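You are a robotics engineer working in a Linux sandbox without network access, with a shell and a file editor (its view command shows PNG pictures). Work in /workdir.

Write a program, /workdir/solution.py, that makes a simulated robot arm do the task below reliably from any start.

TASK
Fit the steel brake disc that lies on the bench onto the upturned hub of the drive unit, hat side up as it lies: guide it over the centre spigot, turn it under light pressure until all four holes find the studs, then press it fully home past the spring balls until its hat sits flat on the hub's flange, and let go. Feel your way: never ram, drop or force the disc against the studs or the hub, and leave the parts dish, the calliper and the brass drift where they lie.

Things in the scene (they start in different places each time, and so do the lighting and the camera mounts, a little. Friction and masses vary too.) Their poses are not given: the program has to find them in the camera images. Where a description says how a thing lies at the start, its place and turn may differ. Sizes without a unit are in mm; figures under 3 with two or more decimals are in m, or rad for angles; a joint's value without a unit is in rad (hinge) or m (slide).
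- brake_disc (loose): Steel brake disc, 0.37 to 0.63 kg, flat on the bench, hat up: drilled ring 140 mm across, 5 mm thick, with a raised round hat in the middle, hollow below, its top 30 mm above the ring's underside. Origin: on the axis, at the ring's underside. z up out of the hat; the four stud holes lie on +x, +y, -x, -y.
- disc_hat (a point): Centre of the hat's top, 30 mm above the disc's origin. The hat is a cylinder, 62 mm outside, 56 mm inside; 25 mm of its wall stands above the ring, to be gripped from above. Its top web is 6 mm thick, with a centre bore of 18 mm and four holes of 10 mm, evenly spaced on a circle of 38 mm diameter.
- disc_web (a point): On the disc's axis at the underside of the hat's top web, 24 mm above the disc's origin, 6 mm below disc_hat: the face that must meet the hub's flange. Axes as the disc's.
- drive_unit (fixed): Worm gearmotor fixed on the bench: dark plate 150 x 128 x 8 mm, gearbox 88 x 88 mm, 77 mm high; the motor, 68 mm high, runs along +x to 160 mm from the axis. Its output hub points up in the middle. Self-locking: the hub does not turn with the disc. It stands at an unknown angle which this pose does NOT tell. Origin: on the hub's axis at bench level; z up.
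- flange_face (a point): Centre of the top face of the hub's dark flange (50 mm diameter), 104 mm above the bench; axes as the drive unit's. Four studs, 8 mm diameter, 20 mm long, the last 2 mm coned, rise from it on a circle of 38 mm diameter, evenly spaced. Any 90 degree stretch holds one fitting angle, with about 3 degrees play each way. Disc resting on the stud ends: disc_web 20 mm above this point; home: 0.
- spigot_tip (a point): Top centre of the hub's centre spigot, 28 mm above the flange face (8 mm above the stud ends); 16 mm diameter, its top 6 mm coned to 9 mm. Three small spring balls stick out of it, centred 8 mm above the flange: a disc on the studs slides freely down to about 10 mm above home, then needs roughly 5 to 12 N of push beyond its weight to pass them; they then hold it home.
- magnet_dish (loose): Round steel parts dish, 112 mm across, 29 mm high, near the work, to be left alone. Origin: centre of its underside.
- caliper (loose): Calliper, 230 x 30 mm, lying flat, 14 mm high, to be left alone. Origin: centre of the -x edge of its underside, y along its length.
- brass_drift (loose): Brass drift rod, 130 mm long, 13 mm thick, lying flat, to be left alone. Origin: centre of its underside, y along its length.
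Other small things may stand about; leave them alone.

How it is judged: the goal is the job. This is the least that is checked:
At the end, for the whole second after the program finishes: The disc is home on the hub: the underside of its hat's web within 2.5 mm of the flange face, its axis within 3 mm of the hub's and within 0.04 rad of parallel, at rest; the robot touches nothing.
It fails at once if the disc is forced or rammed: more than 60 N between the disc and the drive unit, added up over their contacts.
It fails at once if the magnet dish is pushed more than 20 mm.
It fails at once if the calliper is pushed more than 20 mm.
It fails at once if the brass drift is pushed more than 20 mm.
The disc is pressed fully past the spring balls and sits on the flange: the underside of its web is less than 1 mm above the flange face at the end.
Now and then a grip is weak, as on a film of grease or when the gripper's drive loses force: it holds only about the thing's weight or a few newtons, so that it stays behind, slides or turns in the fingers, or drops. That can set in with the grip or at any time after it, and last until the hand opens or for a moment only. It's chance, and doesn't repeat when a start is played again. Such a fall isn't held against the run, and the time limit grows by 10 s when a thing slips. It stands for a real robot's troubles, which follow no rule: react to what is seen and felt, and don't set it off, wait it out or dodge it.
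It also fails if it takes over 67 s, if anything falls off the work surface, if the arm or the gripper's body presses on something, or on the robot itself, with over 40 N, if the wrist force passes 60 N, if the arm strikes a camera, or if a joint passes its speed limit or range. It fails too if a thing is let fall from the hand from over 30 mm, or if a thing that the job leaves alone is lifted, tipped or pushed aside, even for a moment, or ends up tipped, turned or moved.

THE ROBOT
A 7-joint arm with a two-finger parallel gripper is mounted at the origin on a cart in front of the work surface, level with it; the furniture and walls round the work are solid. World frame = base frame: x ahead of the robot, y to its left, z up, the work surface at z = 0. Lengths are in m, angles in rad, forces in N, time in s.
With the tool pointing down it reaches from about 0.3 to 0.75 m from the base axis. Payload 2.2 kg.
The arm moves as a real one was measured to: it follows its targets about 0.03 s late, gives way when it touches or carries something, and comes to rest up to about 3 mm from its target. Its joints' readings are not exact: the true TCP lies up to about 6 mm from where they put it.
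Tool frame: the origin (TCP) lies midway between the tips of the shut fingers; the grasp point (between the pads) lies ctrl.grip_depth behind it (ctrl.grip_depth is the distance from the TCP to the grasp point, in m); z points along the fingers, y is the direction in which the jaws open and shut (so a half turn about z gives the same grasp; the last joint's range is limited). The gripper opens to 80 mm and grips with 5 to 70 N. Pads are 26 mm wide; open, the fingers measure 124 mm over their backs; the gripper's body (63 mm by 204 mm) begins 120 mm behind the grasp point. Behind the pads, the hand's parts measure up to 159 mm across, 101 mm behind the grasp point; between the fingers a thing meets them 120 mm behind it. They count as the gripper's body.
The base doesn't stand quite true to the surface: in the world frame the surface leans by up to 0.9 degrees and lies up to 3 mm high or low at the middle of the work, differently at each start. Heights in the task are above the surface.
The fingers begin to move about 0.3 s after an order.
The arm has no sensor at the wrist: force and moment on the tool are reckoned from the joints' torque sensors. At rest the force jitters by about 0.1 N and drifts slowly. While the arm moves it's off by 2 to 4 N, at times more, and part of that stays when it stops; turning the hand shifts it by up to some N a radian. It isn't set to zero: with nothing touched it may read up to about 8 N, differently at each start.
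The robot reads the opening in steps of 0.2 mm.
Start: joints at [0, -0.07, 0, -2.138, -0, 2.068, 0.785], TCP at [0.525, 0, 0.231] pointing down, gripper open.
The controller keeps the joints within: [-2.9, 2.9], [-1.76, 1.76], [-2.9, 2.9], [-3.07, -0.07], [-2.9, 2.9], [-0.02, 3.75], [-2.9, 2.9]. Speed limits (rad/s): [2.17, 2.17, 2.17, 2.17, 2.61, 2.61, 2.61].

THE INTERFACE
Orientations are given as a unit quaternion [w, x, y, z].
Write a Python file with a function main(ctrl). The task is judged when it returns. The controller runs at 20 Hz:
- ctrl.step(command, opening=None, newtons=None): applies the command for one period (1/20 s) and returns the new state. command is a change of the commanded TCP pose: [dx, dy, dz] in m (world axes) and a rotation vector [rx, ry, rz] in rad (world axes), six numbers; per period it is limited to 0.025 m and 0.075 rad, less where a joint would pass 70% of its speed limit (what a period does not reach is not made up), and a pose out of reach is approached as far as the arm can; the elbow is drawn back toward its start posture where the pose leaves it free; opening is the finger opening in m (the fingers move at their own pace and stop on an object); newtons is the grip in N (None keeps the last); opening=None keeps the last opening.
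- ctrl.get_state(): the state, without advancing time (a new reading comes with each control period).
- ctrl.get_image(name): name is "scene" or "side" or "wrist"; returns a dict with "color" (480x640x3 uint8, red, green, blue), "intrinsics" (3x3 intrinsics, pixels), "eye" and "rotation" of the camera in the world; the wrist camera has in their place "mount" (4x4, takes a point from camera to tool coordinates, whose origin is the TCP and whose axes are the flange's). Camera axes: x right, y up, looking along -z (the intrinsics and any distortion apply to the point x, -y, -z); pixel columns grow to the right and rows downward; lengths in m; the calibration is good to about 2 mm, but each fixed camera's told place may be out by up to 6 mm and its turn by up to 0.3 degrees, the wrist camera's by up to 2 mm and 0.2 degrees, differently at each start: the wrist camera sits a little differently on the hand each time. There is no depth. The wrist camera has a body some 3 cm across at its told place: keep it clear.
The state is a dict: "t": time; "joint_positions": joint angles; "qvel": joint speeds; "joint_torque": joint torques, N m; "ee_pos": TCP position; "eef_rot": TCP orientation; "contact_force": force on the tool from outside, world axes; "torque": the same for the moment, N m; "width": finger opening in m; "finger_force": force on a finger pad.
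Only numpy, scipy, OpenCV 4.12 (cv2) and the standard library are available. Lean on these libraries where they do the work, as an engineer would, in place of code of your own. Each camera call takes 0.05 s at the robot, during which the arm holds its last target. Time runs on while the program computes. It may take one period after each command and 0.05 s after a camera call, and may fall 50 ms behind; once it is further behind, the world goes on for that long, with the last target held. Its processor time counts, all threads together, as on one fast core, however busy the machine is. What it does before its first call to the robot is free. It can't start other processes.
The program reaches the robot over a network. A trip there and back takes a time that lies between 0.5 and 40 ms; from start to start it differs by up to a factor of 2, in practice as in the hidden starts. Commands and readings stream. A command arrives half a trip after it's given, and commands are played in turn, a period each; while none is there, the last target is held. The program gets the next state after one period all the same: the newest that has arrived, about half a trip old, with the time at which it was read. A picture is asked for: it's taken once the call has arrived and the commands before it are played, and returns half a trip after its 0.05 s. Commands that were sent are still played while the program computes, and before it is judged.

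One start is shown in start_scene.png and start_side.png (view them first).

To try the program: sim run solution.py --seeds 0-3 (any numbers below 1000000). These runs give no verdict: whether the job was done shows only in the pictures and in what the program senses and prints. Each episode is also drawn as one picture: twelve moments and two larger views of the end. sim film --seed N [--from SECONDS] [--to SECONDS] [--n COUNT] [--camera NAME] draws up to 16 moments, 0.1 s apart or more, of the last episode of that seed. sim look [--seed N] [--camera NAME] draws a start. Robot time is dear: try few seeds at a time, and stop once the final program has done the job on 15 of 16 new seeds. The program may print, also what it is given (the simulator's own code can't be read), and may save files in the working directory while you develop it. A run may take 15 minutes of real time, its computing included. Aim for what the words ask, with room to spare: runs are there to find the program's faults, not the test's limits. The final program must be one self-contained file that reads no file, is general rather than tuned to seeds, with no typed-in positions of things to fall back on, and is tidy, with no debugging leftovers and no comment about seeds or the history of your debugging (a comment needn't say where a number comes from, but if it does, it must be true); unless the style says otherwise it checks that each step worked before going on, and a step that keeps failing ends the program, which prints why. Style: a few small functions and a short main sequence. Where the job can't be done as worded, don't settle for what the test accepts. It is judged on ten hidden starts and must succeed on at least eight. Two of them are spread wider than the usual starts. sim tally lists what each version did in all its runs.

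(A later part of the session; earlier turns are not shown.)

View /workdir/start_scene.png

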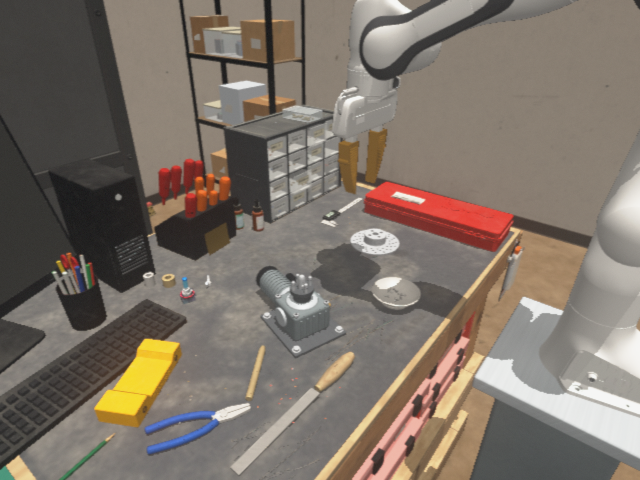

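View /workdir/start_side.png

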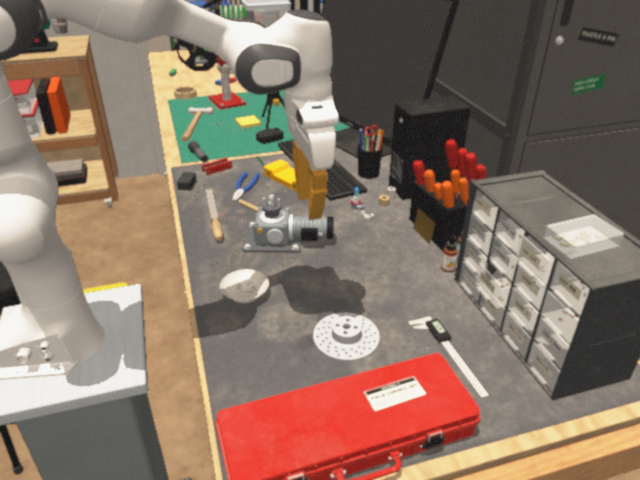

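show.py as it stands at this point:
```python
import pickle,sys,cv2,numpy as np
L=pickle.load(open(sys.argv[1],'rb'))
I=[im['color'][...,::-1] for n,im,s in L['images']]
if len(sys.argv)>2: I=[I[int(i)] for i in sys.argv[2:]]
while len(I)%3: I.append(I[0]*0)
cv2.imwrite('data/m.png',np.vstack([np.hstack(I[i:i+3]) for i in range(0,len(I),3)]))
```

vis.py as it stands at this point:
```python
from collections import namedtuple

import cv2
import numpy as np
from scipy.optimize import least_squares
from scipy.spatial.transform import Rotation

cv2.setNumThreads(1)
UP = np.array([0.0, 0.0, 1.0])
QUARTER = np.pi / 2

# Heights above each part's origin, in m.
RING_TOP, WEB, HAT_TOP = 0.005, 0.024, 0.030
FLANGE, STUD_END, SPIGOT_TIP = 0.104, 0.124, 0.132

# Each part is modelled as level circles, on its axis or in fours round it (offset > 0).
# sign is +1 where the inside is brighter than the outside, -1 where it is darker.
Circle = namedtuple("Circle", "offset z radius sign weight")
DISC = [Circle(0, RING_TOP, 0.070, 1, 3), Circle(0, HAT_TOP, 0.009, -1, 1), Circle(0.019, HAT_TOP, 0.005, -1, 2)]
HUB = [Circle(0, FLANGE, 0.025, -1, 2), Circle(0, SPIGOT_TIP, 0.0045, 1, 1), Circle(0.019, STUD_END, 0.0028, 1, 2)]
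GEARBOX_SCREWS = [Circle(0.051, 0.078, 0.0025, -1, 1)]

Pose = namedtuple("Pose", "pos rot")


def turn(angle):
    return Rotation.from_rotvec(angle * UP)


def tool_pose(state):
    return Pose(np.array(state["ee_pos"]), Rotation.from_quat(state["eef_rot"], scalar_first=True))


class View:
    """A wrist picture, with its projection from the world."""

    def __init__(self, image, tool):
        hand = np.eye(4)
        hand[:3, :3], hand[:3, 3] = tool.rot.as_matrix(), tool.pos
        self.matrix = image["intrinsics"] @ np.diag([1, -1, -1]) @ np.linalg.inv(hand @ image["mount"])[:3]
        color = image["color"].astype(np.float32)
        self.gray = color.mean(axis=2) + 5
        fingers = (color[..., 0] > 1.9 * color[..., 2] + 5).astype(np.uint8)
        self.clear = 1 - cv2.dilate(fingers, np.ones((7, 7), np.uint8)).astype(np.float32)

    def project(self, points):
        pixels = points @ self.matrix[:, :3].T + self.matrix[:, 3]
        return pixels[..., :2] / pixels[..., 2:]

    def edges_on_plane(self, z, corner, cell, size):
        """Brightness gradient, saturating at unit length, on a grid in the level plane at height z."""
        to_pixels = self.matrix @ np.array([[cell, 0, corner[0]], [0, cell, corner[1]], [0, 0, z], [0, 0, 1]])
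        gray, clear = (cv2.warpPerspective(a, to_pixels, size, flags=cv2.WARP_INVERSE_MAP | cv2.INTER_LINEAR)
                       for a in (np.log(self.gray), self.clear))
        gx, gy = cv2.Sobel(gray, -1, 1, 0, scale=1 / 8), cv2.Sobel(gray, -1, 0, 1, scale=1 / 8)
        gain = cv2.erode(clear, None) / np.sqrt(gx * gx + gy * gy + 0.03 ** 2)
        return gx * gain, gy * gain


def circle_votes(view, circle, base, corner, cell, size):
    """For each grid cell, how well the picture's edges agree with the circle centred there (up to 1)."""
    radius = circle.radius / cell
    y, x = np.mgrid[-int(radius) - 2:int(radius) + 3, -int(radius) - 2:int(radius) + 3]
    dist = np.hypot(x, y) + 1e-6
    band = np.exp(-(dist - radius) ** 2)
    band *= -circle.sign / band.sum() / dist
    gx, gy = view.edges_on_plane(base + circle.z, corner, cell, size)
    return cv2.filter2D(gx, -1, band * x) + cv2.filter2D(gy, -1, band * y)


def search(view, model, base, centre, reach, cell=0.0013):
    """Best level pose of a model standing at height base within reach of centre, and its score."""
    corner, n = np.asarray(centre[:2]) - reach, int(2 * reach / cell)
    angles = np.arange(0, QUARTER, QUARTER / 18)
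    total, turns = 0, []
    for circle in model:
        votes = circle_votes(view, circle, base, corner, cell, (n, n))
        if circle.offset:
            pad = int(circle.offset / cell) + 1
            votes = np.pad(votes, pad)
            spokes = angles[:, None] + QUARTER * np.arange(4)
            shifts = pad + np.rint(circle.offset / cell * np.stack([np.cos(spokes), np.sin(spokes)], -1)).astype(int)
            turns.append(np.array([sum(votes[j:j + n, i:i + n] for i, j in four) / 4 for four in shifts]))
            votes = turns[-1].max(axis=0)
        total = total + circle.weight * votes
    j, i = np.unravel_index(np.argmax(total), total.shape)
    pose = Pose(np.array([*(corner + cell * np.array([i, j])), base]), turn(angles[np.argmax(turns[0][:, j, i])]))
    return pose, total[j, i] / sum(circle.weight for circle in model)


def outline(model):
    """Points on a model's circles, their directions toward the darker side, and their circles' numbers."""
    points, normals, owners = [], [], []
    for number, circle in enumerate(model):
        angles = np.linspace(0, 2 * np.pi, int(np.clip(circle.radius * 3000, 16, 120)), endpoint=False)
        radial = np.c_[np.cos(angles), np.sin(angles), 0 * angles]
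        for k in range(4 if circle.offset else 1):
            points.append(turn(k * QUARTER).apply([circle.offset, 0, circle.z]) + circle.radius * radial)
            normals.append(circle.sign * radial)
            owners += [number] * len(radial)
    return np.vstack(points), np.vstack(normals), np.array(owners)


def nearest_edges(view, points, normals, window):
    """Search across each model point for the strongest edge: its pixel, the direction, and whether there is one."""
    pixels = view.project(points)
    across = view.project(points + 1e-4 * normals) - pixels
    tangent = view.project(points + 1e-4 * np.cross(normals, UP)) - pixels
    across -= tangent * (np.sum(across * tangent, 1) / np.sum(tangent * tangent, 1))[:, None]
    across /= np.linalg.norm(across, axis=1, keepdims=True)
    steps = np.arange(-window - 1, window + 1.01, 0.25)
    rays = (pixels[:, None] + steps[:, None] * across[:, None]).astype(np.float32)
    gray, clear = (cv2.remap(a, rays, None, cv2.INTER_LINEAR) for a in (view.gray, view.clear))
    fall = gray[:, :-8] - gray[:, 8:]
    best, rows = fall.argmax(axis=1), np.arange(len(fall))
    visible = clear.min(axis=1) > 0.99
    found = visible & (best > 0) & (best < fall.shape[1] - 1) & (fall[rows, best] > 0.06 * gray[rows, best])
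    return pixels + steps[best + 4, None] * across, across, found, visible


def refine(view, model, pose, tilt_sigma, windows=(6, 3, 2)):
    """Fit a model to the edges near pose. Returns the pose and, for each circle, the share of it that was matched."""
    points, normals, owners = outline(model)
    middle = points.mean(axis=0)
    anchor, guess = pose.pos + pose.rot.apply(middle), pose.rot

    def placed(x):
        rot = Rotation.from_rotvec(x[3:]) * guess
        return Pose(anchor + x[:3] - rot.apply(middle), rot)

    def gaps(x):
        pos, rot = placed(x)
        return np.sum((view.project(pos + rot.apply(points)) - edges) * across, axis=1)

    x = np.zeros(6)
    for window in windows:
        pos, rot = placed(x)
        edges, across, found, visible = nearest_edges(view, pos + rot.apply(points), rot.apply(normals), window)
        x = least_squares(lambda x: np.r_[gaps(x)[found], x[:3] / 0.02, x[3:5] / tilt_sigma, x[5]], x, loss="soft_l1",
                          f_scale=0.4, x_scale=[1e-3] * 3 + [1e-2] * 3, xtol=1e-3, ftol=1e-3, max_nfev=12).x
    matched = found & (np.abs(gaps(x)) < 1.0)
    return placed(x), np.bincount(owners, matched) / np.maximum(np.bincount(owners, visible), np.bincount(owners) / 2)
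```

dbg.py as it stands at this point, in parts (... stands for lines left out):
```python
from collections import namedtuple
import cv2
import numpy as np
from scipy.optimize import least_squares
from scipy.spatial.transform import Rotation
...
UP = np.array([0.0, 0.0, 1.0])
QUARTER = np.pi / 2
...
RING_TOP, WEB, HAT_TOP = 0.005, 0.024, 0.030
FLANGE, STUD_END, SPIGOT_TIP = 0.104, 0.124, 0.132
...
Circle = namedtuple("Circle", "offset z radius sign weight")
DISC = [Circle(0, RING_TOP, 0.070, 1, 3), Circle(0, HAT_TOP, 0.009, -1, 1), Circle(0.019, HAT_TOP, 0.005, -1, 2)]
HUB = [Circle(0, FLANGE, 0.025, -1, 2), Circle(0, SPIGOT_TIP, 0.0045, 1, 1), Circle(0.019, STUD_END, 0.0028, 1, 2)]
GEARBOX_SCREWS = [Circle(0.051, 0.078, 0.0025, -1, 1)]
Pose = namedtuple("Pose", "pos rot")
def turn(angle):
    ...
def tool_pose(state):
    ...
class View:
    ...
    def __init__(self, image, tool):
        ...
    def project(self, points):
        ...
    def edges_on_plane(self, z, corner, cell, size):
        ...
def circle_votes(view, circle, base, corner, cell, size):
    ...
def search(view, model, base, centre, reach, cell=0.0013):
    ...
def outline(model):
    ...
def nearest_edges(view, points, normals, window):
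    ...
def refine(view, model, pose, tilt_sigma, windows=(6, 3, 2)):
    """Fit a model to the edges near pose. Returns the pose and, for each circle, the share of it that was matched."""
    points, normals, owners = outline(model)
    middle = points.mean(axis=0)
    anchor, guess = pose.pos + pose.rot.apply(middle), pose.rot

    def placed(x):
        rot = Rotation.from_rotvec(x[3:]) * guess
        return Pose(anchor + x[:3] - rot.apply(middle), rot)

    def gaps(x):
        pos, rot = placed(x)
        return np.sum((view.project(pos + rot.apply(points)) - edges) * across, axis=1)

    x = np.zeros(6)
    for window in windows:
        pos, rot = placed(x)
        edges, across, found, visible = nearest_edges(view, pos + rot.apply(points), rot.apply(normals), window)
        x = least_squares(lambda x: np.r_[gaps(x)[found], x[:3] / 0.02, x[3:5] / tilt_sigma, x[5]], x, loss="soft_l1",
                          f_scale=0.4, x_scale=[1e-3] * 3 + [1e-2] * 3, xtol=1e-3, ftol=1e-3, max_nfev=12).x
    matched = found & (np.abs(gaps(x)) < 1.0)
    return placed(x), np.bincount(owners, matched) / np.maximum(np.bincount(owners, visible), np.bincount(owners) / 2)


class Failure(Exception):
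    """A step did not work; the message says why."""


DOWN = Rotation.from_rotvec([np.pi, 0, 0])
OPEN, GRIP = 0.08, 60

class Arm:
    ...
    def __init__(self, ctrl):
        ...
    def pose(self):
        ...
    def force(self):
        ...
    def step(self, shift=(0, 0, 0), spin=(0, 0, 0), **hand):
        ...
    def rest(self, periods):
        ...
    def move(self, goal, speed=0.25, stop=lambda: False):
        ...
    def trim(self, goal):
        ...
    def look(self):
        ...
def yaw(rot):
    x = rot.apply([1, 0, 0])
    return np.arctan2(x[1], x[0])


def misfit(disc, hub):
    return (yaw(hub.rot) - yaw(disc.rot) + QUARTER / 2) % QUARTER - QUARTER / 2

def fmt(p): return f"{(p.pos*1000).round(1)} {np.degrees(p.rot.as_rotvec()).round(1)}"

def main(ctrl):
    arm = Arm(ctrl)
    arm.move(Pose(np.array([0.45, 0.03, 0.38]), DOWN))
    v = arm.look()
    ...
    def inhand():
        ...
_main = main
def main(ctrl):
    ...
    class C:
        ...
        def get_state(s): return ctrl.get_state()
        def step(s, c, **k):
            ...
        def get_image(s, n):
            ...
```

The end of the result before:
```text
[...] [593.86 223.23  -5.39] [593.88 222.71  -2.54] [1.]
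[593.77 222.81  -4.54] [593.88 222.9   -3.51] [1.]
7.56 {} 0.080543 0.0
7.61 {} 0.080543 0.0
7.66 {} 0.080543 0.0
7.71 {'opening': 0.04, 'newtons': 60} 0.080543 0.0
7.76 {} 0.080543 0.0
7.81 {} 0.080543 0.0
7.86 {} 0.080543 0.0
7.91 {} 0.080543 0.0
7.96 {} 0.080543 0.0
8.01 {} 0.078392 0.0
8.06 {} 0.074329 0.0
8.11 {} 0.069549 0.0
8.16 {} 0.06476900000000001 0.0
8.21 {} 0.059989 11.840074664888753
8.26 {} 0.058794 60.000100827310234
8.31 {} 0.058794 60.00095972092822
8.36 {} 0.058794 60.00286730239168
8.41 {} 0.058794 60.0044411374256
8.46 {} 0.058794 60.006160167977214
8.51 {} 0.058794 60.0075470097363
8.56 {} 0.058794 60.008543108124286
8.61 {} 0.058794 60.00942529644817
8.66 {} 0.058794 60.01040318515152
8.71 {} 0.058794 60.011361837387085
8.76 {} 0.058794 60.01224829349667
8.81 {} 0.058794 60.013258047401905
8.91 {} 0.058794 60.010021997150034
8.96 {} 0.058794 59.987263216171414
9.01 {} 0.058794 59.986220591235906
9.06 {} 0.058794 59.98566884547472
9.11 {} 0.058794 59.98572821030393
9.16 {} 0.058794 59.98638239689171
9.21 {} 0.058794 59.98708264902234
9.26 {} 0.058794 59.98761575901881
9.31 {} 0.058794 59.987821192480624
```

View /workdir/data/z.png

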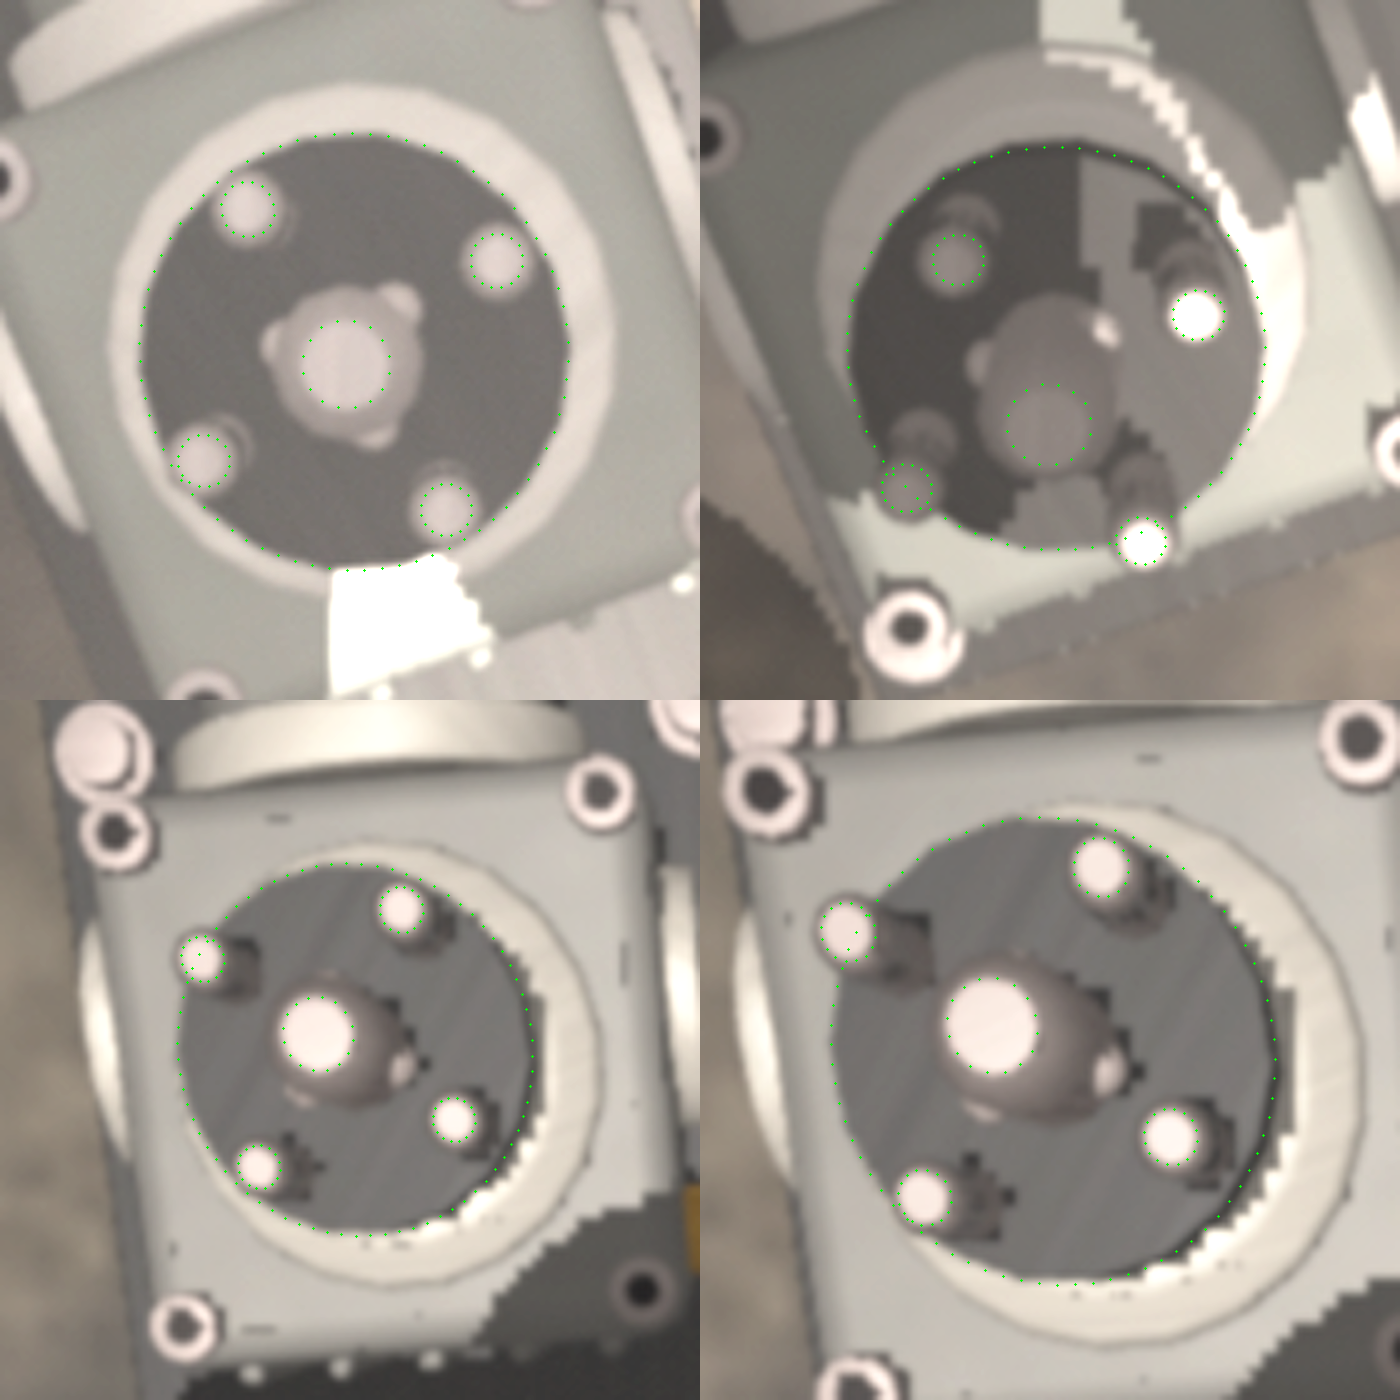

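```bash
cd /workdir; cat > solution.py <<'E'
"""Fit the brake disc onto the drive unit's hub.

The wrist camera finds the hub and the disc by matching circles to edges. The disc is gripped by its hat, lined up
with the studs and lowered by feel; if it rests on the stud ends it is turned until it drops, then it is pressed home.
After any slip or miss the hand lets go, looks where the disc is and starts again from there.
"""
from collections import namedtuple

import cv2
import numpy as np
from scipy.optimize import least_squares
from scipy.spatial.transform import Rotation

UP = np.array([0.0, 0.0, 1.0])
DOWN = Rotation.from_rotvec([np.pi, 0, 0])
QUARTER = np.pi / 2

# Heights above each part's origin, in m.
RING_TOP, WEB, HAT_TOP = 0.005, 0.024, 0.030
FLANGE, STUD_END, SPIGOT_TIP = 0.104, 0.124, 0.132
HOME = FLANGE - WEB
# The disc's height above home: below each of these it has passed the spigot's tip, the stud ends, the balls.
PAST_TIP, PAST_STUD_ENDS, PAST_BALLS = 0.024, 0.015, 0.004

TRAVEL = SPIGOT_TIP + 0.030  # height at which the fingers or the disc pass over the drive unit
SURVEY_POINTS = [(0.48, 0.03, 0.42), (0.58, 0.15, 0.36), (0.42, 0.15, 0.36), (0.42, -0.12, 0.36), (0.58, -0.12, 0.36)]
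OPEN, SHUT = 0.080, 0.050  # finger openings, wider and narrower than the hat
GRIP, TURNING_GRIP = 60, 20  # N
TOUCH, SEATED, PRESS = 6, 14, 26  # N of contact force
ATTEMPTS = 4

# Each part is modelled as level circles, on its axis or in fours round it (offset > 0).
# sign is +1 where the inside is brighter than the outside, -1 where it is darker.
Circle = namedtuple("Circle", "offset z radius sign weight")
DISC = [Circle(0, RING_TOP, 0.070, 1, 3), Circle(0, HAT_TOP, 0.009, -1, 1), Circle(0.019, HAT_TOP, 0.005, -1, 2)]
HUB = [Circle(0, FLANGE, 0.0248, -1, 2), Circle(0, SPIGOT_TIP, 0.0045, 1, 1), Circle(0.019, STUD_END, 0.0028, 1, 2)]
GEARBOX_SCREWS = [Circle(0.051, 0.079, 0.0025, -1, 1)]


class Failure(Exception):
    """A step did not work; the message says why."""


class Pose(namedtuple("Pose", "pos rot")):
    def __mul__(self, other):
        return Pose(self.pos + self.rot.apply(other.pos), self.rot * other.rot)

    def inv(self):
        return Pose(-self.rot.inv().apply(self.pos), self.rot.inv())

    def at_height(self, z):
        return Pose(np.array([*self.pos[:2], z]), self.rot)


def turn(angle):
    return Rotation.from_rotvec(angle * UP)


def yaw(rot):
    x = rot.apply([1, 0, 0])
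    return np.arctan2(x[1], x[0])


def misfit(disc, hub):
    """The smallest turn of the disc that lines its holes up with the studs."""
    return (yaw(hub.rot) - yaw(disc.rot) + QUARTER / 2) % QUARTER - QUARTER / 2


# ---------------------------------------------------------------- seeing

E
sed -n '/^class View/,$p' vis.py >> solution.py
python3 - <<'E'
s=open('/workdir/solution.py').read()
s+='''

def match_hub(view, near):
    """The hub's pose in a close view, or None."""
    hub, _ = search(view, HUB + GEARBOX_SCREWS, near.pos[2], near.pos, 0.085, 0.0007)
    hub, matched = refine(view, HUB, hub, 0.002)
    g, _ = search(view, GEARBOX_SCREWS, hub.pos[2], hub.pos, 0.06, 0.0007) #DBG
    g, gm = refine(view, GEARBOX_SCREWS, g, 0.002) #DBG
    print('hub', fmt(hub), matched.round(2), _, 'screws', fmt(g), gm) #DBG
    return hub if matched.mean() > 0.5 else None


def match_disc(view, centre, heights):
    """The disc's pose in a close view, with its origin near centre and near one of heights, or None."""
    guesses = sorted((search(view, DISC, z, centre, 0.11) for z in heights), key=lambda guess: -guess[1])
    disc, matched = max((refine(view, DISC, pose, 0.05) for pose, _ in guesses[:2]), key=lambda fit: fit[1].mean())
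    print('disc', fmt(disc), matched.round(2), round(float(guesses[0][1]), 2)) #DBG
    return disc if matched[0] > 0.45 and matched.mean() > 0.4 else None


# ---------------------------------------------------------------- moving

class Arm:
    """Keeps the commanded pose, the newest state and, while the disc is gripped, its pose in the hand."""

    def __init__(self, ctrl):
        self.ctrl, self.state = ctrl, ctrl.get_state()
        self.target, self.held = self.pose, None
        self.eye = ctrl.get_image("wrist")["mount"][:3, 3]

    @property
    def pose(self):
        return Pose(np.array(self.state["ee_pos"]), Rotation.from_quat(self.state["eef_rot"], scalar_first=True))

    @property
    def disc(self):
        return self.pose * self.held

    @property
    def force(self):
        return np.array(self.state["contact_force"])

    def step(self, shift=(0, 0, 0), spin=(0, 0, 0), **hand):
        self.state = self.ctrl.step([*shift, *spin], **hand)
        self.target = Pose(self.target.pos + shift, Rotation.from_rotvec(spin) * self.target.rot)
        if self.held and self.state["width"] < SHUT + 0.004:
            self.held = None
            raise Failure("the disc slipped out of the fingers")

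    def rest(self, periods):
        """Hold still; returns the mean force over the later half of the wait."""
        forces = []
        for _ in range(periods):
            self.step()
            forces.append(self.force)
        return np.mean(forces[periods // 2:], axis=0)

    def move(self, goal, speed=0.25, limit=25):
        """Glide to goal at no more than a mean speed; fails if the force changes by more than limit."""
        shift, spin = goal.pos - self.target.pos, (goal.rot * self.target.rot.inv()).as_rotvec()
        length, free = np.linalg.norm(shift), self.force
        periods = int(20 * max(length / speed, 2 * np.sqrt(length), np.linalg.norm(spin) / 0.7)) + 2
        for share in np.diff(0.5 - 0.5 * np.cos(np.linspace(0, np.pi, periods + 1))):
            self.step(share * shift, share * spin)
            if np.linalg.norm(self.force - free) > limit:
                raise Failure("the hand met something in its way")

    def rise(self):
        self.move(self.target.at_height(max(self.target.pos[2], TRAVEL)))

    def look(self, settle=6):
        self.rest(settle)
        image = self.ctrl.get_image("wrist")
        self.state = self.ctrl.get_state()
        return View(image, self.pose)

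    def fingers(self, opening):
        """Open or shut the fingers and wait until they have stopped."""
        self.held = None
        self.step(opening=opening, newtons=GRIP)
        self.rest(8)
        for _ in range(20):
            before = self.state["width"]
            self.rest(2)
            if abs(self.state["width"] - before) < 0.0003:
                return


def feel_down(arm, free, floor, enough, speed=0.015):
    """Lower the hand until enough(push) or to height floor; returns whether it was stopped by contact.

    The hand yields to sideways force, and draws back when it runs ahead, as when the disc snaps past the balls.
    """
    stride, last = speed / 20, arm.pose.pos[2]
    for _ in range(int((last - floor + 0.02) / stride)):
        contact, z = arm.force - free, arm.pose.pos[2]
        if enough(contact[2]):
            return True
        if z < floor:
            break
        sideways = 5e-5 * (contact[:2] - np.clip(contact[:2], -3, 3))
        arm.step([*sideways, 2 * max(last - z - 1.5 * stride, 0) - stride])
        last = z
    return False


# ---------------------------------------------------------------- the job

def survey(arm, model, base):
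    """Yield likely places of a part, looking over the bench from one high point after another."""
    for point in SURVEY_POINTS:
        arm.move(Pose(np.array(point), DOWN))
        pose, score = search(arm.look(3), model, base, point, 0.42)
        print('survey', fmt(pose), round(float(score), 2)) #DBG
        if score > 0.45:
            yield pose


def locate_hub(arm):
    """Find the drive unit, then measure its hub with the camera straight above it."""
    for near in survey(arm, HUB + GEARBOX_SCREWS, 0):
        arm.move(Pose(near.pos - DOWN.apply(arm.eye), DOWN).at_height(TRAVEL))
        hub = match_hub(arm.look(), near)
        if hub:
            return hub
    raise Failure("the hub is nowhere to be seen")


def inspect_disc(arm, hub, place):
    """Look down at place for the disc, on the hub or on the bench; returns its pose or None."""
    arm.move(Pose(place, DOWN).at_height(TRAVEL))
    on_hub = np.linalg.norm(place[:2] - hub.pos[:2]) < 0.05
    return match_disc(arm.look(), place, hub.pos[2] + (HOME + np.arange(0, 0.035, 0.005) if on_hub else np.zeros(1)))


def locate_disc(arm, hub, last_seen=None):
    disc = last_seen is not None and inspect_disc(arm, hub, last_seen)
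    if disc:
        return disc
    for near in survey(arm, DISC, hub.pos[2]):
        disc = inspect_disc(arm, hub, near.pos)
        if disc:
            return disc
    raise Failure("the disc is nowhere to be seen lying hat up")


def check_grip(arm):
    """Measure the disc's pose in the hand anew; returns how far it has slid."""
    view, before = arm.look(4), arm.disc
    disc = match_disc(view, before.pos, before.pos[2] - np.arange(0, 0.025, 0.005)) or before
    arm.held = arm.pose.inv() * disc
    print('  held', (arm.held.pos * 1000).round(1), 'turned', round(np.degrees(misfit(before, disc)), 1)) #DBG
    return np.linalg.norm(disc.pos - before.pos)


def pick(arm, disc, hub):
    """Grip the hat with the fingertips just off the ring, turned so that the hand will be straight at the hub."""
    axis = disc.rot.apply(UP)
    rot = Rotation.align_vectors([axis], [UP])[0] * turn(-misfit(disc, hub)) * DOWN
    arm.move(Pose(disc.pos + (HAT_TOP + 0.015) * axis, rot))
    free = arm.rest(3)
    arm.move(Pose(disc.pos + (RING_TOP + 0.006) * axis, rot), 0.05, limit=12)
    if not feel_down(arm, free, disc.pos[2] - 0.003, lambda push: push > TOUCH):
        raise Failure("the fingertips did not find the ring")
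    print('touch', ((arm.pose.pos - disc.pos) * 1000).round(1), arm.state['t']) #DBG
    arm.move(Pose(arm.pose.pos + 0.001 * axis, rot))
    arm.fingers(SHUT)
    if not SHUT + 0.005 < arm.state["width"] < 0.066 or arm.state["finger_force"] < GRIP / 2:
        raise Failure("the fingers got no firm hold of the hat")
    arm.held = arm.pose.inv() * disc
    check_grip(arm)


def carry(arm, hub):
    """Lift the disc and bring it over the spigot, its holes in line with the studs."""
    arm.move((arm.disc.at_height(hub.pos[2] + TRAVEL)) * arm.held.inv())
    if check_grip(arm) > 0.003:
        raise Failure("the disc slides in the fingers")
    for height, speed in ((TRAVEL, 0.25), (SPIGOT_TIP - WEB + 0.008, 0.06)):
        goal = Pose(hub.pos + height * UP, turn(yaw(arm.disc.rot) + misfit(arm.disc, hub)))
        arm.move(goal * arm.held.inv(), speed, limit=12)
        if height == TRAVEL:
            check_grip(arm)
    arm.rest(3)
    arm.move(Pose(arm.target.pos + (goal.pos - arm.disc.pos) * [1, 1, 0], arm.target.rot))


def above_home(disc, hub):
    return disc.pos[2] - hub.pos[2] - HOME


def turn_onto_studs(arm, hub, free):
    """Turn the disc to and fro on the stud ends, ever wider, under light pressure, until it drops over them."""
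    arm.step(newtons=TURNING_GRIP)
    angle, stride = 0.0, np.radians(0.6)
    for end in np.radians([10, -10, 48, -48]):
        level, twist = arm.pose.pos[2], arm.state["torque"][2]
        while abs(end - angle) > stride and abs(arm.state["torque"][2] - twist) < 0.5:
            spin = np.sign(end - angle) * stride * UP
            arm.step(np.cross(spin, arm.pose.pos - arm.disc.pos), spin)
            angle += spin[2]
            print('   turn', round(np.degrees(angle), 1), round(np.degrees(misfit(arm.disc, hub)), 1), round(above_home(arm.disc, hub) * 1000, 1), (arm.force - free).round(1), np.round(arm.state['torque'], 2)) #DBG
            if arm.pose.pos[2] < level - 0.0008:
                feel_down(arm, free, hub.pos[2] + HOME, lambda push: push > TOUCH)
                level = arm.pose.pos[2]
            if above_home(arm.disc, hub) < PAST_STUD_ENDS:
                arm.step(newtons=GRIP)
                return
    raise Failure("the holes did not find the studs")


def seat(arm, hub):
    """Feel the disc down over the spigot and the studs, then press it past the balls onto the flange."""
    free, floor = arm.rest(5), hub.pos[2] + HOME - 0.003
    feel_down(arm, free, floor, lambda push: push > TOUCH)
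    check_grip(arm)
    print('contact', round(above_home(arm.disc, hub) * 1000, 1), ((arm.disc.pos - hub.pos) * 1000).round(1)[:2], (arm.force - free).round(1), arm.state['t']) #DBG
    if above_home(arm.disc, hub) > PAST_TIP:
        raise Failure("the bore missed the spigot")
    if above_home(arm.disc, hub) > PAST_STUD_ENDS:
        turn_onto_studs(arm, hub, free)
    feel_down(arm, free, floor, lambda push: push > (SEATED if above_home(arm.disc, hub) < PAST_BALLS else PRESS), 0.008)
    while arm.rest(4)[2] - free[2] < SEATED - 3 and feel_down(arm, free, floor, lambda push: push > SEATED, 0.008):
        pass
    print('pressed', round(above_home(arm.disc, hub) * 1000, 1), (arm.force - free).round(1), arm.state['t']) #DBG
    if above_home(arm.disc, hub) > PAST_BALLS:
        raise Failure("the disc did not pass the spring balls")


def on_spigot(disc, hub):
    return np.linalg.norm(disc.pos[:2] - hub.pos[:2]) < 0.004 and above_home(disc, hub) < PAST_TIP


def put_back(arm, place):
    """Lay the held disc down where it first lay."""
    place = Pose(place, turn(yaw(arm.disc.rot)))
    if np.linalg.norm(arm.disc.pos[:2] - place.pos[:2]) > 0.01:
        for over in (arm.disc, place):
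            arm.move(over.at_height(TRAVEL) * arm.held.inv())
    arm.move(place.at_height(min(place.pos[2] + 0.01, arm.disc.pos[2])) * arm.held.inv(), 0.15, limit=12)
    feel_down(arm, arm.rest(3), place.pos[2], lambda push: push > TOUCH)


def let_go(arm):
    arm.move(Pose(arm.pose.pos, arm.target.rot), limit=np.inf)
    arm.fingers(OPEN)
    arm.rise()


def main(ctrl):
    arm = Arm(ctrl)
    try:
        hub = locate_hub(arm)
        disc = start = locate_disc(arm, hub)
        for _ in range(ATTEMPTS):
            try:
                pick(arm, disc, hub)
                carry(arm, hub)
                seat(arm, hub)
            except Failure as why:
                print(f"Trying again: {why}.")
                if arm.held and not on_spigot(arm.disc, hub):
                    put_back(arm, start.pos)
            let_go(arm)
            disc = locate_disc(arm, hub, arm.pose.pos)
            if on_spigot(disc, hub) and above_home(disc, hub) < PAST_BALLS:
                print("The disc is home.", above_home(disc, hub))
                return
        raise Failure(f"the disc is not home after {ATTEMPTS} attempts")
    except Failure as why:
        print(f"Stopped: {why}.")
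'''
open('/workdir/work.py','w').write(s)
E
cat >> wrap.py <<'E'

def fmt(p): return f"{(p.pos*1000).round(1)} {np.degrees(p.rot.as_rotvec()).round(1)}"
E
cat work.py wrap.py > dbg.py; sim run dbg.py --seeds 4,9,11
```

```text
seed 4: ran (22.3 s, 0.84 s of it while the program computed)
  peaks (forces smoothed over 0.04 s; joint_speed as a share of its limit): {'wrist_N': 9.92, 'joint_speed': 0.46}
  printed:
    survey [641.1 222.3   0. ] [ 0.  0. 75.] 0.68
    hub [643.7 224.3  -3.7] [ 0.3  0.5 75.6] [0.91 1.   1.  ] 0.84955657 screws [644.1 224.   -3.6] [-0.   0.  20.9] [0.96875]
    survey [512.4   9.1  -3.7] [0. 0. 0.] 0.97
    disc [512.4   9.5  -2.1] [-0.1  1.3  1.7] [1.   0.85 0.98] 0.93
    touch [ 0.4 -0.8  7.7] 8.5417
    disc [512.8   8.7  -1.3] [-0.3  1.2  1.9] [1. 1. 1.] 0.79
      held [-0.3 -0.5  7.7] turned 0.2
    disc [511.4   8.9 154.4] [-0.1  1.4  1.8] [0.84 1.   1.  ] 0.73
      held [-0.3 -0.5  7.9] turned -0.1
    disc [644.5 223.2 154.2] [ 0.1  0.2 75.7] [0.87 0.88 0.86] 0.67
      held [-0.4 -0.5  8. ] turned 0.2
    disc [644.6 224.3  85.7] [-0.2  0.1 75.4] [0.88 0.58 0.88] 0.63
      held [-0.4 -0.4  7.8] turned -0.1
    contact 9.4 [0.9 0. ] [-0.2 -1.6  6.8] 15.925
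    pressed -0.1 [-1.5 -1.7 14.6] 18.7917
    disc [643.7 223.9  75.9] [ 0.2  1.3 75.4] [0.97 0.46 0.69] 0.63
    The disc is home. -0.0004576654937198804
    data/log_9a60ed1c.pkl
seed 9: ran (22.41 s, 0.75 s of it while the program computed)
  peaks (forces smoothed over 0.04 s; joint_speed as a share of its limit): {'wrist_N': 9.25, 'joint_speed': 0.56}
  printed:
    survey [529.3  93.6   0. ] [ 0.  0. 35.] 0.75
    hub [528.2  94.7  -2.8] [ 0.1  0.7 35.2] [0.96 1.   1.  ] 0.91035134 screws [529.   94.5  -3. ] [ 0.   0.  60.8] [1.]
    survey [626.8 -84.5  -2.8] [ 0.  0. 75.] 0.98
    disc [626.8 -84.5  -4.3] [ 0.2  1.1 73.8] [1. 1. 1.] 0.96
    touch [ 0.2 -0.3  5.3] 8.7417
    disc [627.9 -84.8  -3.6] [ 0.   1.5 73.8] [1.   1.   0.95] 0.76
      held [0.7 0.3 5.4] turned -0.0
    disc [627.1 -85.4 155.1] [ 0.2  1.5 73.6] [1.   0.96 0.98] 0.77
      held [0.7 0.3 5.5] turned -0.1
    disc [527.4  93.4 156.2] [-0.   0.3 35.2] [0.78 1.   1.  ] 0.69
      held [0.8 0.4 5.4] turned 0.2
    disc [529.4  94.2  86. ] [-0.1 -0.  35.1] [0.94 0.62 0.84] 0.64
      held [0.7 0.4 5.3] turned -0.0
    contact 8.9 [ 1.1 -0.4] [1.5 0.5 6.6] 16.2
    pressed -0.7 [-1.4  0.3 14.2] 18.8083
    disc [528.6  93.7  76.1] [-0.1  1.2 35. ] [0.89 0.54 0.69] 0.69
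    The disc is home. -0.0010249082133111515
    data/log_7fc96cc3.pkl
seed 11: ran (21.87 s, 0.72 s of it while the program computed)
  peaks (forces smoothed over 0.04 s; joint_speed as a share of its limit): {'wrist_N': 10.9, 'joint_speed': 0.45}
  printed:
    survey [470.8 135.2   0. ] [ 0.  0. 35.] 0.72
    hub [468.6 139.3  -7.8] [-0.3  0.2 31.3] [0.99 1.   0.81] 0.41820166 screws [464.4 148.1  -9.9] [-0.  -0.  28.6] [0.421875]
    survey [512.4 -96.2  -7.8] [ 0.  0. 30.] 0.98
    disc [512.7 -94.9  -6.6] [-0.5  0.5 29.2] [1. 1. 1.] 0.97
    touch [-0.2 -0.   6.4] 8.425
    disc [513.3 -94.9  -5.9] [-0.6  0.4 29.3] [1.   0.92 0.94] 0.81
      held [ 0.2 -0.   6.4] turned 0.1
    disc [512.5 -94.4 151.4] [-0.3  0.6 29.3] [1.   1.   0.98] 0.8
      held [ 0.3 -0.   6.5] turned 0.0
    disc [467.6 137.2 152.3] [-0.1  0.  31.2] [0.95 0.96 0.92] 0.76
      held [0.3 0.1 6.5] turned 0.0
    disc [469.2 139.2  82. ] [ 0.1 -0.  31.3] [0.99 0.58 0.7 ] 0.56
      held [0.3 0.1 6.3] turned -0.0
    contact 9.9 [ 0.6 -0.1] [-0.6 -1.2  7.3] 15.7417
    pressed 0.5 [-2.2 -1.9 14.3] 18.3583
    disc [469.4 138.7  72.5] [-0.6  0.4 31.1] [1.   0.54 0.66] 0.64
    The disc is home. 0.0003537941208126977
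    data/log_bec63fb0.pkl
seed 4 drawn, picture: /workdir/pics/film_5_4.png
seed 9 drawn, picture: /workdir/pics/film_5_9.png
seed 11 drawn, picture: /workdir/pics/film_5_11.png
3 run
```

```bash
cd /workdir; cat > tr.py <<'E'
import pickle,sys,numpy as np
L=pickle.load(open(sys.argv[1],'rb')); a,b=map(float,sys.argv[2:4])
for c,k,s in L['steps']:
    if a<=s['t']<=b: print(round(s['t'],2),(np.array(c[:3])*1000).round(2),round(np.degrees(c[5]),2),k,(np.array(s['ee_pos'])*1000).round(1),np.round(s['contact_force'],1),np.round(s['torque'],2),round(s['width']*1000,1),round(s['finger_force']))
E
python3 tr.py data/log_9a60ed1c.pkl 15.9 18.9; python3 show.py data/log_bec63fb0.pkl 1 2 4 7 8 9
```

View /workdir/data/m.png

```text
16.04 [ 0.   0.  -0.4] 0.0 {} [645.  223.9  93.4] [-2.4 -0.9  1.9] [-0.22  0.41 -0.05] 58.8 60
16.09 [ 0.   0.  -0.4] 0.0 {} [645.  223.9  93.4] [-2.5 -1.   2.4] [-0.23  0.46 -0.05] 58.8 60
16.14 [ 0.   0.  -0.4] 0.0 {} [645.  223.9  93.3] [-3.  -1.1  3.1] [-0.25  0.53 -0.06] 58.8 60
16.19 [ 0.   0.  -0.4] 0.0 {} [645.  223.9  93.3] [-3.1 -1.1  3.5] [-0.25  0.57 -0.05] 58.8 60
16.24 [ 0.   0.  -0.4] 0.0 {} [645.  223.9  93.2] [-3.3 -1.1  3.8] [-0.27  0.6  -0.05] 58.8 60
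16.29 [ 0.   0.  -0.4] 0.0 {} [645.  223.9  93. ] [-3.3 -1.4  3.4] [-0.28  0.54 -0.05] 58.8 60
16.34 [ 0.   0.  -0.4] 0.0 {} [645.  224.   92.5] [-2.7 -1.3  2. ] [-0.27  0.41 -0.04] 58.8 60
16.39 [ 0.   0.  -0.4] 0.0 {} [645.  223.9  91.2] [-1.8 -0.9 -0.2] [-0.2   0.2  -0.04] 58.8 60
16.44 [0.   0.   0.95] 0.0 {} [645.  223.9  89.4] [-1.6 -0.2 -1.7] [-0.08  0.19 -0.07] 58.8 60
16.49 [0.   0.   2.03] 0.0 {} [645.  223.9  88.3] [-1.  -0.1 -3.8] [-0.05  0.1  -0.06] 58.8 60
16.54 [0.   0.   0.72] 0.0 {} [645.  223.9  88.1] [-1.5 -0.  -5.7] [-0.1   0.21 -0.07] 58.8 60
16.59 [ 0.   0.  -0.4] 0.0 {} [645.  223.9  88.2] [-1.5  0.1 -5.1] [-0.08  0.23 -0.08] 58.8 60
16.64 [ 0.   0.  -0.4] 0.0 {} [645.  223.9  88.2] [-1.5  0.  -4.7] [-0.07  0.22 -0.07] 58.8 60
16.69 [ 0.   0.  -0.4] 0.0 {} [645.  223.9  88.2] [-1.6  0.1 -4.5] [-0.06  0.22 -0.08] 58.8 60
16.74 [ 0.   0.  -0.4] 0.0 {} [645.  223.9  88.2] [-1.5  0.2 -4.6] [-0.07  0.22 -0.07] 58.8 60
16.79 [ 0.   0.  -0.4] 0.0 {} [645.  223.9  88.2] [-1.4  0.2 -4.2] [-0.06  0.17 -0.07] 58.8 60
16.84 [ 0.   0.  -0.4] 0.0 {} [645.  223.9  88.1] [-1.3  0.1 -3.9] [-0.05  0.15 -0.07] 58.8 60
16.89 [ 0.   0.  -0.4] 0.0 {} [644.9 223.9  88.1] [-1.2  0.1 -3.5] [-0.04  0.12 -0.07] 58.8 60
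16.94 [ 0.   0.  -0.4] 0.0 {} [644.9 223.9  88.1] [-1.1  0.2 -3.1] [-0.03  0.09 -0.07] 58.8 60
16.99 [ 0.   0.  -0.4] 0.0 {} [644.9 223.9  88. ] [-1.2  0.2 -2.9] [-0.03  0.11 -0.06] 58.8 60
17.04 [ 0.   0.  -0.4] 0.0 {} [644.9 223.9  87.8] [-1.3  0.4 -2.8] [ 0.    0.1  -0.09] 58.8 60
17.09 [ 0.   0.  -0.4] 0.0 {} [644.9 223.9  87.4] [-1.2  0.6 -3.1] [ 0.03  0.11 -0.1 ] 58.8 60
17.14 [ 0.   0.  -0.4] 0.0 {} [644.8 223.9  86.6] [-0.9  0.6 -5.5] [ 0.05 -0.03 -0.09] 58.8 60
17.19 [ 0.    0.   -0.03] 0.0 {} [644.8 223.8  85.3] [-0.8  0.5 -6. ] [ 0.21 -0.03 -0.09] 58.8 60
17.24 [0.   0.   1.04] 0.0 {} [644.9 223.9  84.6] [-2.4 -1.1 -2.5] [-0.34  0.56 -0.03] 58.8 60
17.29 [ 0.    0.   -0.27] 0.0 {} [645. 224.  85.] [-1.3 -0.3 -6.4] [-0.08  0.11 -0.06] 58.8 60
17.34 [ 0.   0.  -0.4] 0.0 {} [645.  224.   84.9] [-1.3 -0.1 -6.6] [-0.05  0.1  -0.07] 58.8 60
17.39 [ 0.   0.  -0.4] 0.0 {} [644.8 224.   84.8] [-1.  -0.  -6.2] [-0.04  0.06 -0.05] 58.8 60
17.44 [ 0.   0.  -0.4] 0.0 {} [644.8 224.   84.7] [-1.1 -0.2 -5.3] [-0.08  0.11 -0.04] 58.8 60
17.49 [ 0.   0.  -0.4] 0.0 {} [644.8 224.   84.7] [-0.9 -0.1 -5.2] [-0.07  0.07 -0.05] 58.8 60
17.54 [ 0.   0.  -0.4] 0.0 {} [644.7 224.   84.7] [-0.9 -0.1 -4.6] [-0.05  0.06 -0.05] 58.8 60
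17.59 [ 0.   0.  -0.4] 0.0 {} [644.7 224.   84.6] [-0.9 -0.1 -4. ] [-0.07  0.09 -0.04] 58.8 60
17.64 [ 0.   0.  -0.4] 0.0 {} [644.7 224.   84.6] [-1.1 -0.1 -3.4] [-0.06  0.14 -0.05] 58.8 60
17.69 [ 0.   0.  -0.4] 0.0 {} [644.7 224.   84.6] [-1.  -0.1 -2.8] [-0.07  0.14 -0.05] 58.8 60
17.74 [ 0.   0.  -0.4] 0.0 {} [644.7 224.   84.5] [-1.2 -0.2 -2.2] [-0.1   0.22 -0.05] 58.8 60
17.79 [ 0.   0.  -0.4] 0.0 {} [644.7 224.   84.5] [-1.3 -0.1 -1.5] [-0.12  0.25 -0.04] 58.8 60
17.84 [ 0.   0.  -0.4] 0.0 {} [644.7 224.   84.5] [-1.5 -0.2 -0.7] [-0.13  0.32 -0.05] 58.8 60
17.89 [ 0.   0.  -0.4] 0.0 {} [644.6 223.9  84.4] [-1.6 -0.2 -0.1] [-0.14  0.34 -0.06] 58.8 60
17.94 [ 0.   0.  -0.4] 0.0 {} [644.6 223.9  84.4] [-1.8 -0.2  0.5] [-0.17  0.4  -0.05] 58.8 60
17.99 [ 0.   0.  -0.4] 0.0 {} [644.6 223.9  84.4] [-1.8 -0.2  1.2] [-0.19  0.46 -0.05] 58.8 60
18.04 [ 0.   0.  -0.4] 0.0 {} [644.6 223.9  84.3] [-2.  -0.5  1.9] [-0.22  0.5  -0.05] 58.8 60
18.09 [ 0.   0.  -0.4] 0.0 {} [644.6 223.9  84.3] [-2.1 -0.4  2.5] [-0.25  0.53 -0.04] 58.8 60
18.14 [ 0.   0.  -0.4] 0.0 {} [644.6 223.9  84.3] [-2.3 -0.5  3.2] [-0.28  0.57 -0.04] 58.8 60
18.19 [ 0.   0.  -0.4] 0.0 {} [644.6 223.9  84.2] [-2.3 -0.6  3.9] [-0.31  0.62 -0.05] 58.8 60
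18.24 [ 0.   0.  -0.4] 0.0 {} [644.6 223.9  84.2] [-2.5 -0.7  4.6] [-0.31  0.66 -0.03] 58.8 60
18.29 [ 0.   0.  -0.4] 0.0 {} [644.6 223.9  84.2] [-2.7 -0.7  5.1] [-0.35  0.72 -0.04] 58.8 60
18.34 [ 0.   0.  -0.4] 0.0 {} [644.5 223.9  84.2] [-2.6 -0.8  5.9] [-0.38  0.73 -0.03] 58.8 60
18.39 [ 0.   0.  -0.4] 0.0 {} [644.5 223.9  84.1] [-2.8 -0.9  6.5] [-0.4   0.8  -0.04] 58.8 60
18.44 [ 0.   0.  -0.4] 0.0 {} [644.5 223.9  84.1] [-2.9 -1.   7.2] [-0.42  0.83 -0.03] 58.8 60
18.49 [ 0.   0.  -0.4] 0.0 {} [644.5 223.9  84.1] [-3.1 -1.   7.8] [-0.44  0.89 -0.03] 58.8 60
18.54 [ 0.   0.  -0.4] 0.0 {} [644.5 223.9  84.1] [-3.2 -0.9  8.5] [-0.47  0.92 -0.04] 58.8 60
18.59 [ 0.   0.  -0.4] 0.0 {} [644.5 223.9  84. ] [-3.4 -1.1  9.1] [-0.49  0.99 -0.04] 58.8 60
18.64 [0 0 0] 0.0 {} [644.5 223.9  84. ] [-3.4 -1.2  9.2] [-0.5   1.   -0.03] 58.8 60
18.69 [0 0 0] 0.0 {} [644.5 223.9  84. ] [-3.5 -1.2  9.3] [-0.5   1.01 -0.03] 58.8 60
18.74 [0 0 0] 0.0 {} [644.5 223.9  84. ] [-3.5 -1.1  9.2] [-0.51  1.01 -0.04] 58.8 60
18.79 [0 0 0] 0.0 {} [644.5 223.9  84. ] [-3.6 -1.   9.3] [-0.5   1.02 -0.05] 58.8 60
18.84 [-0.02 -0.14  0.79] 0.0 {} [644.5 223.9  84. ] [-3.7 -1.   9.3] [-0.47  1.04 -0.04] 58.8 60
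18.89 [-0.04 -0.34  1.92] 0.0 {} [644.6 223.9  84.1] [-3.2 -0.8  6.9] [-0.36  0.89 -0.03] 58.8 60
```

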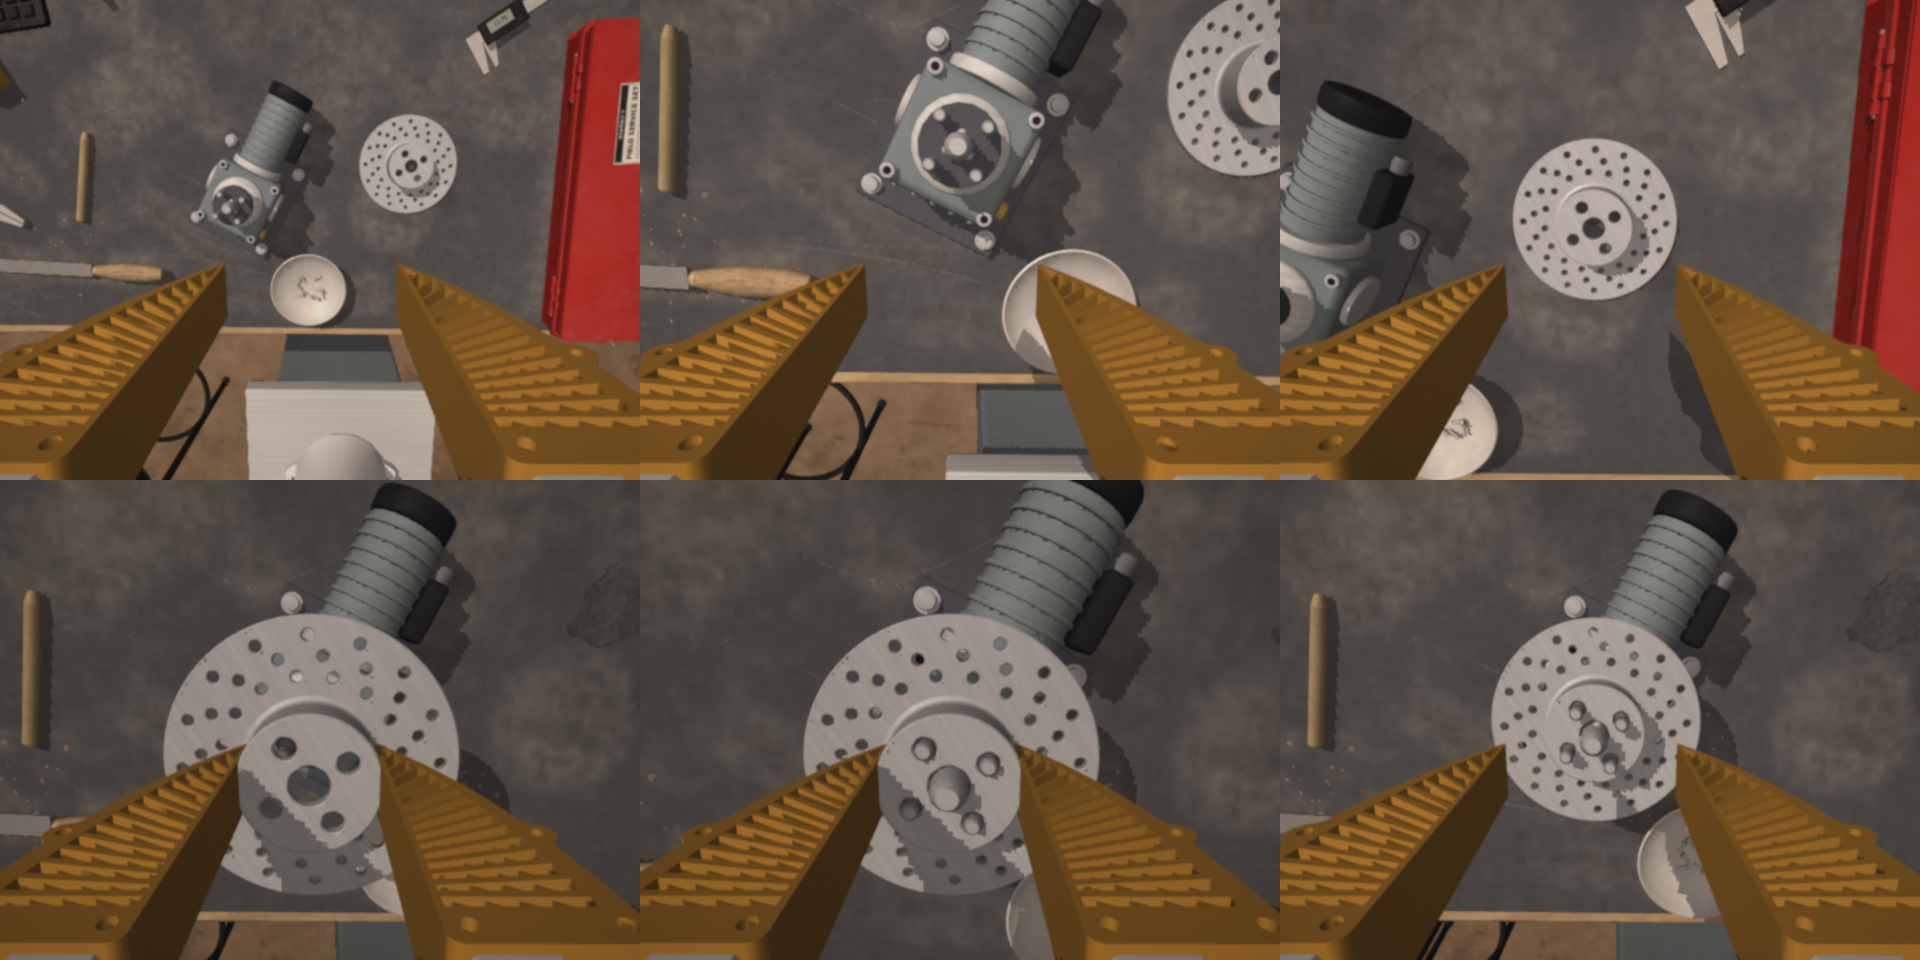

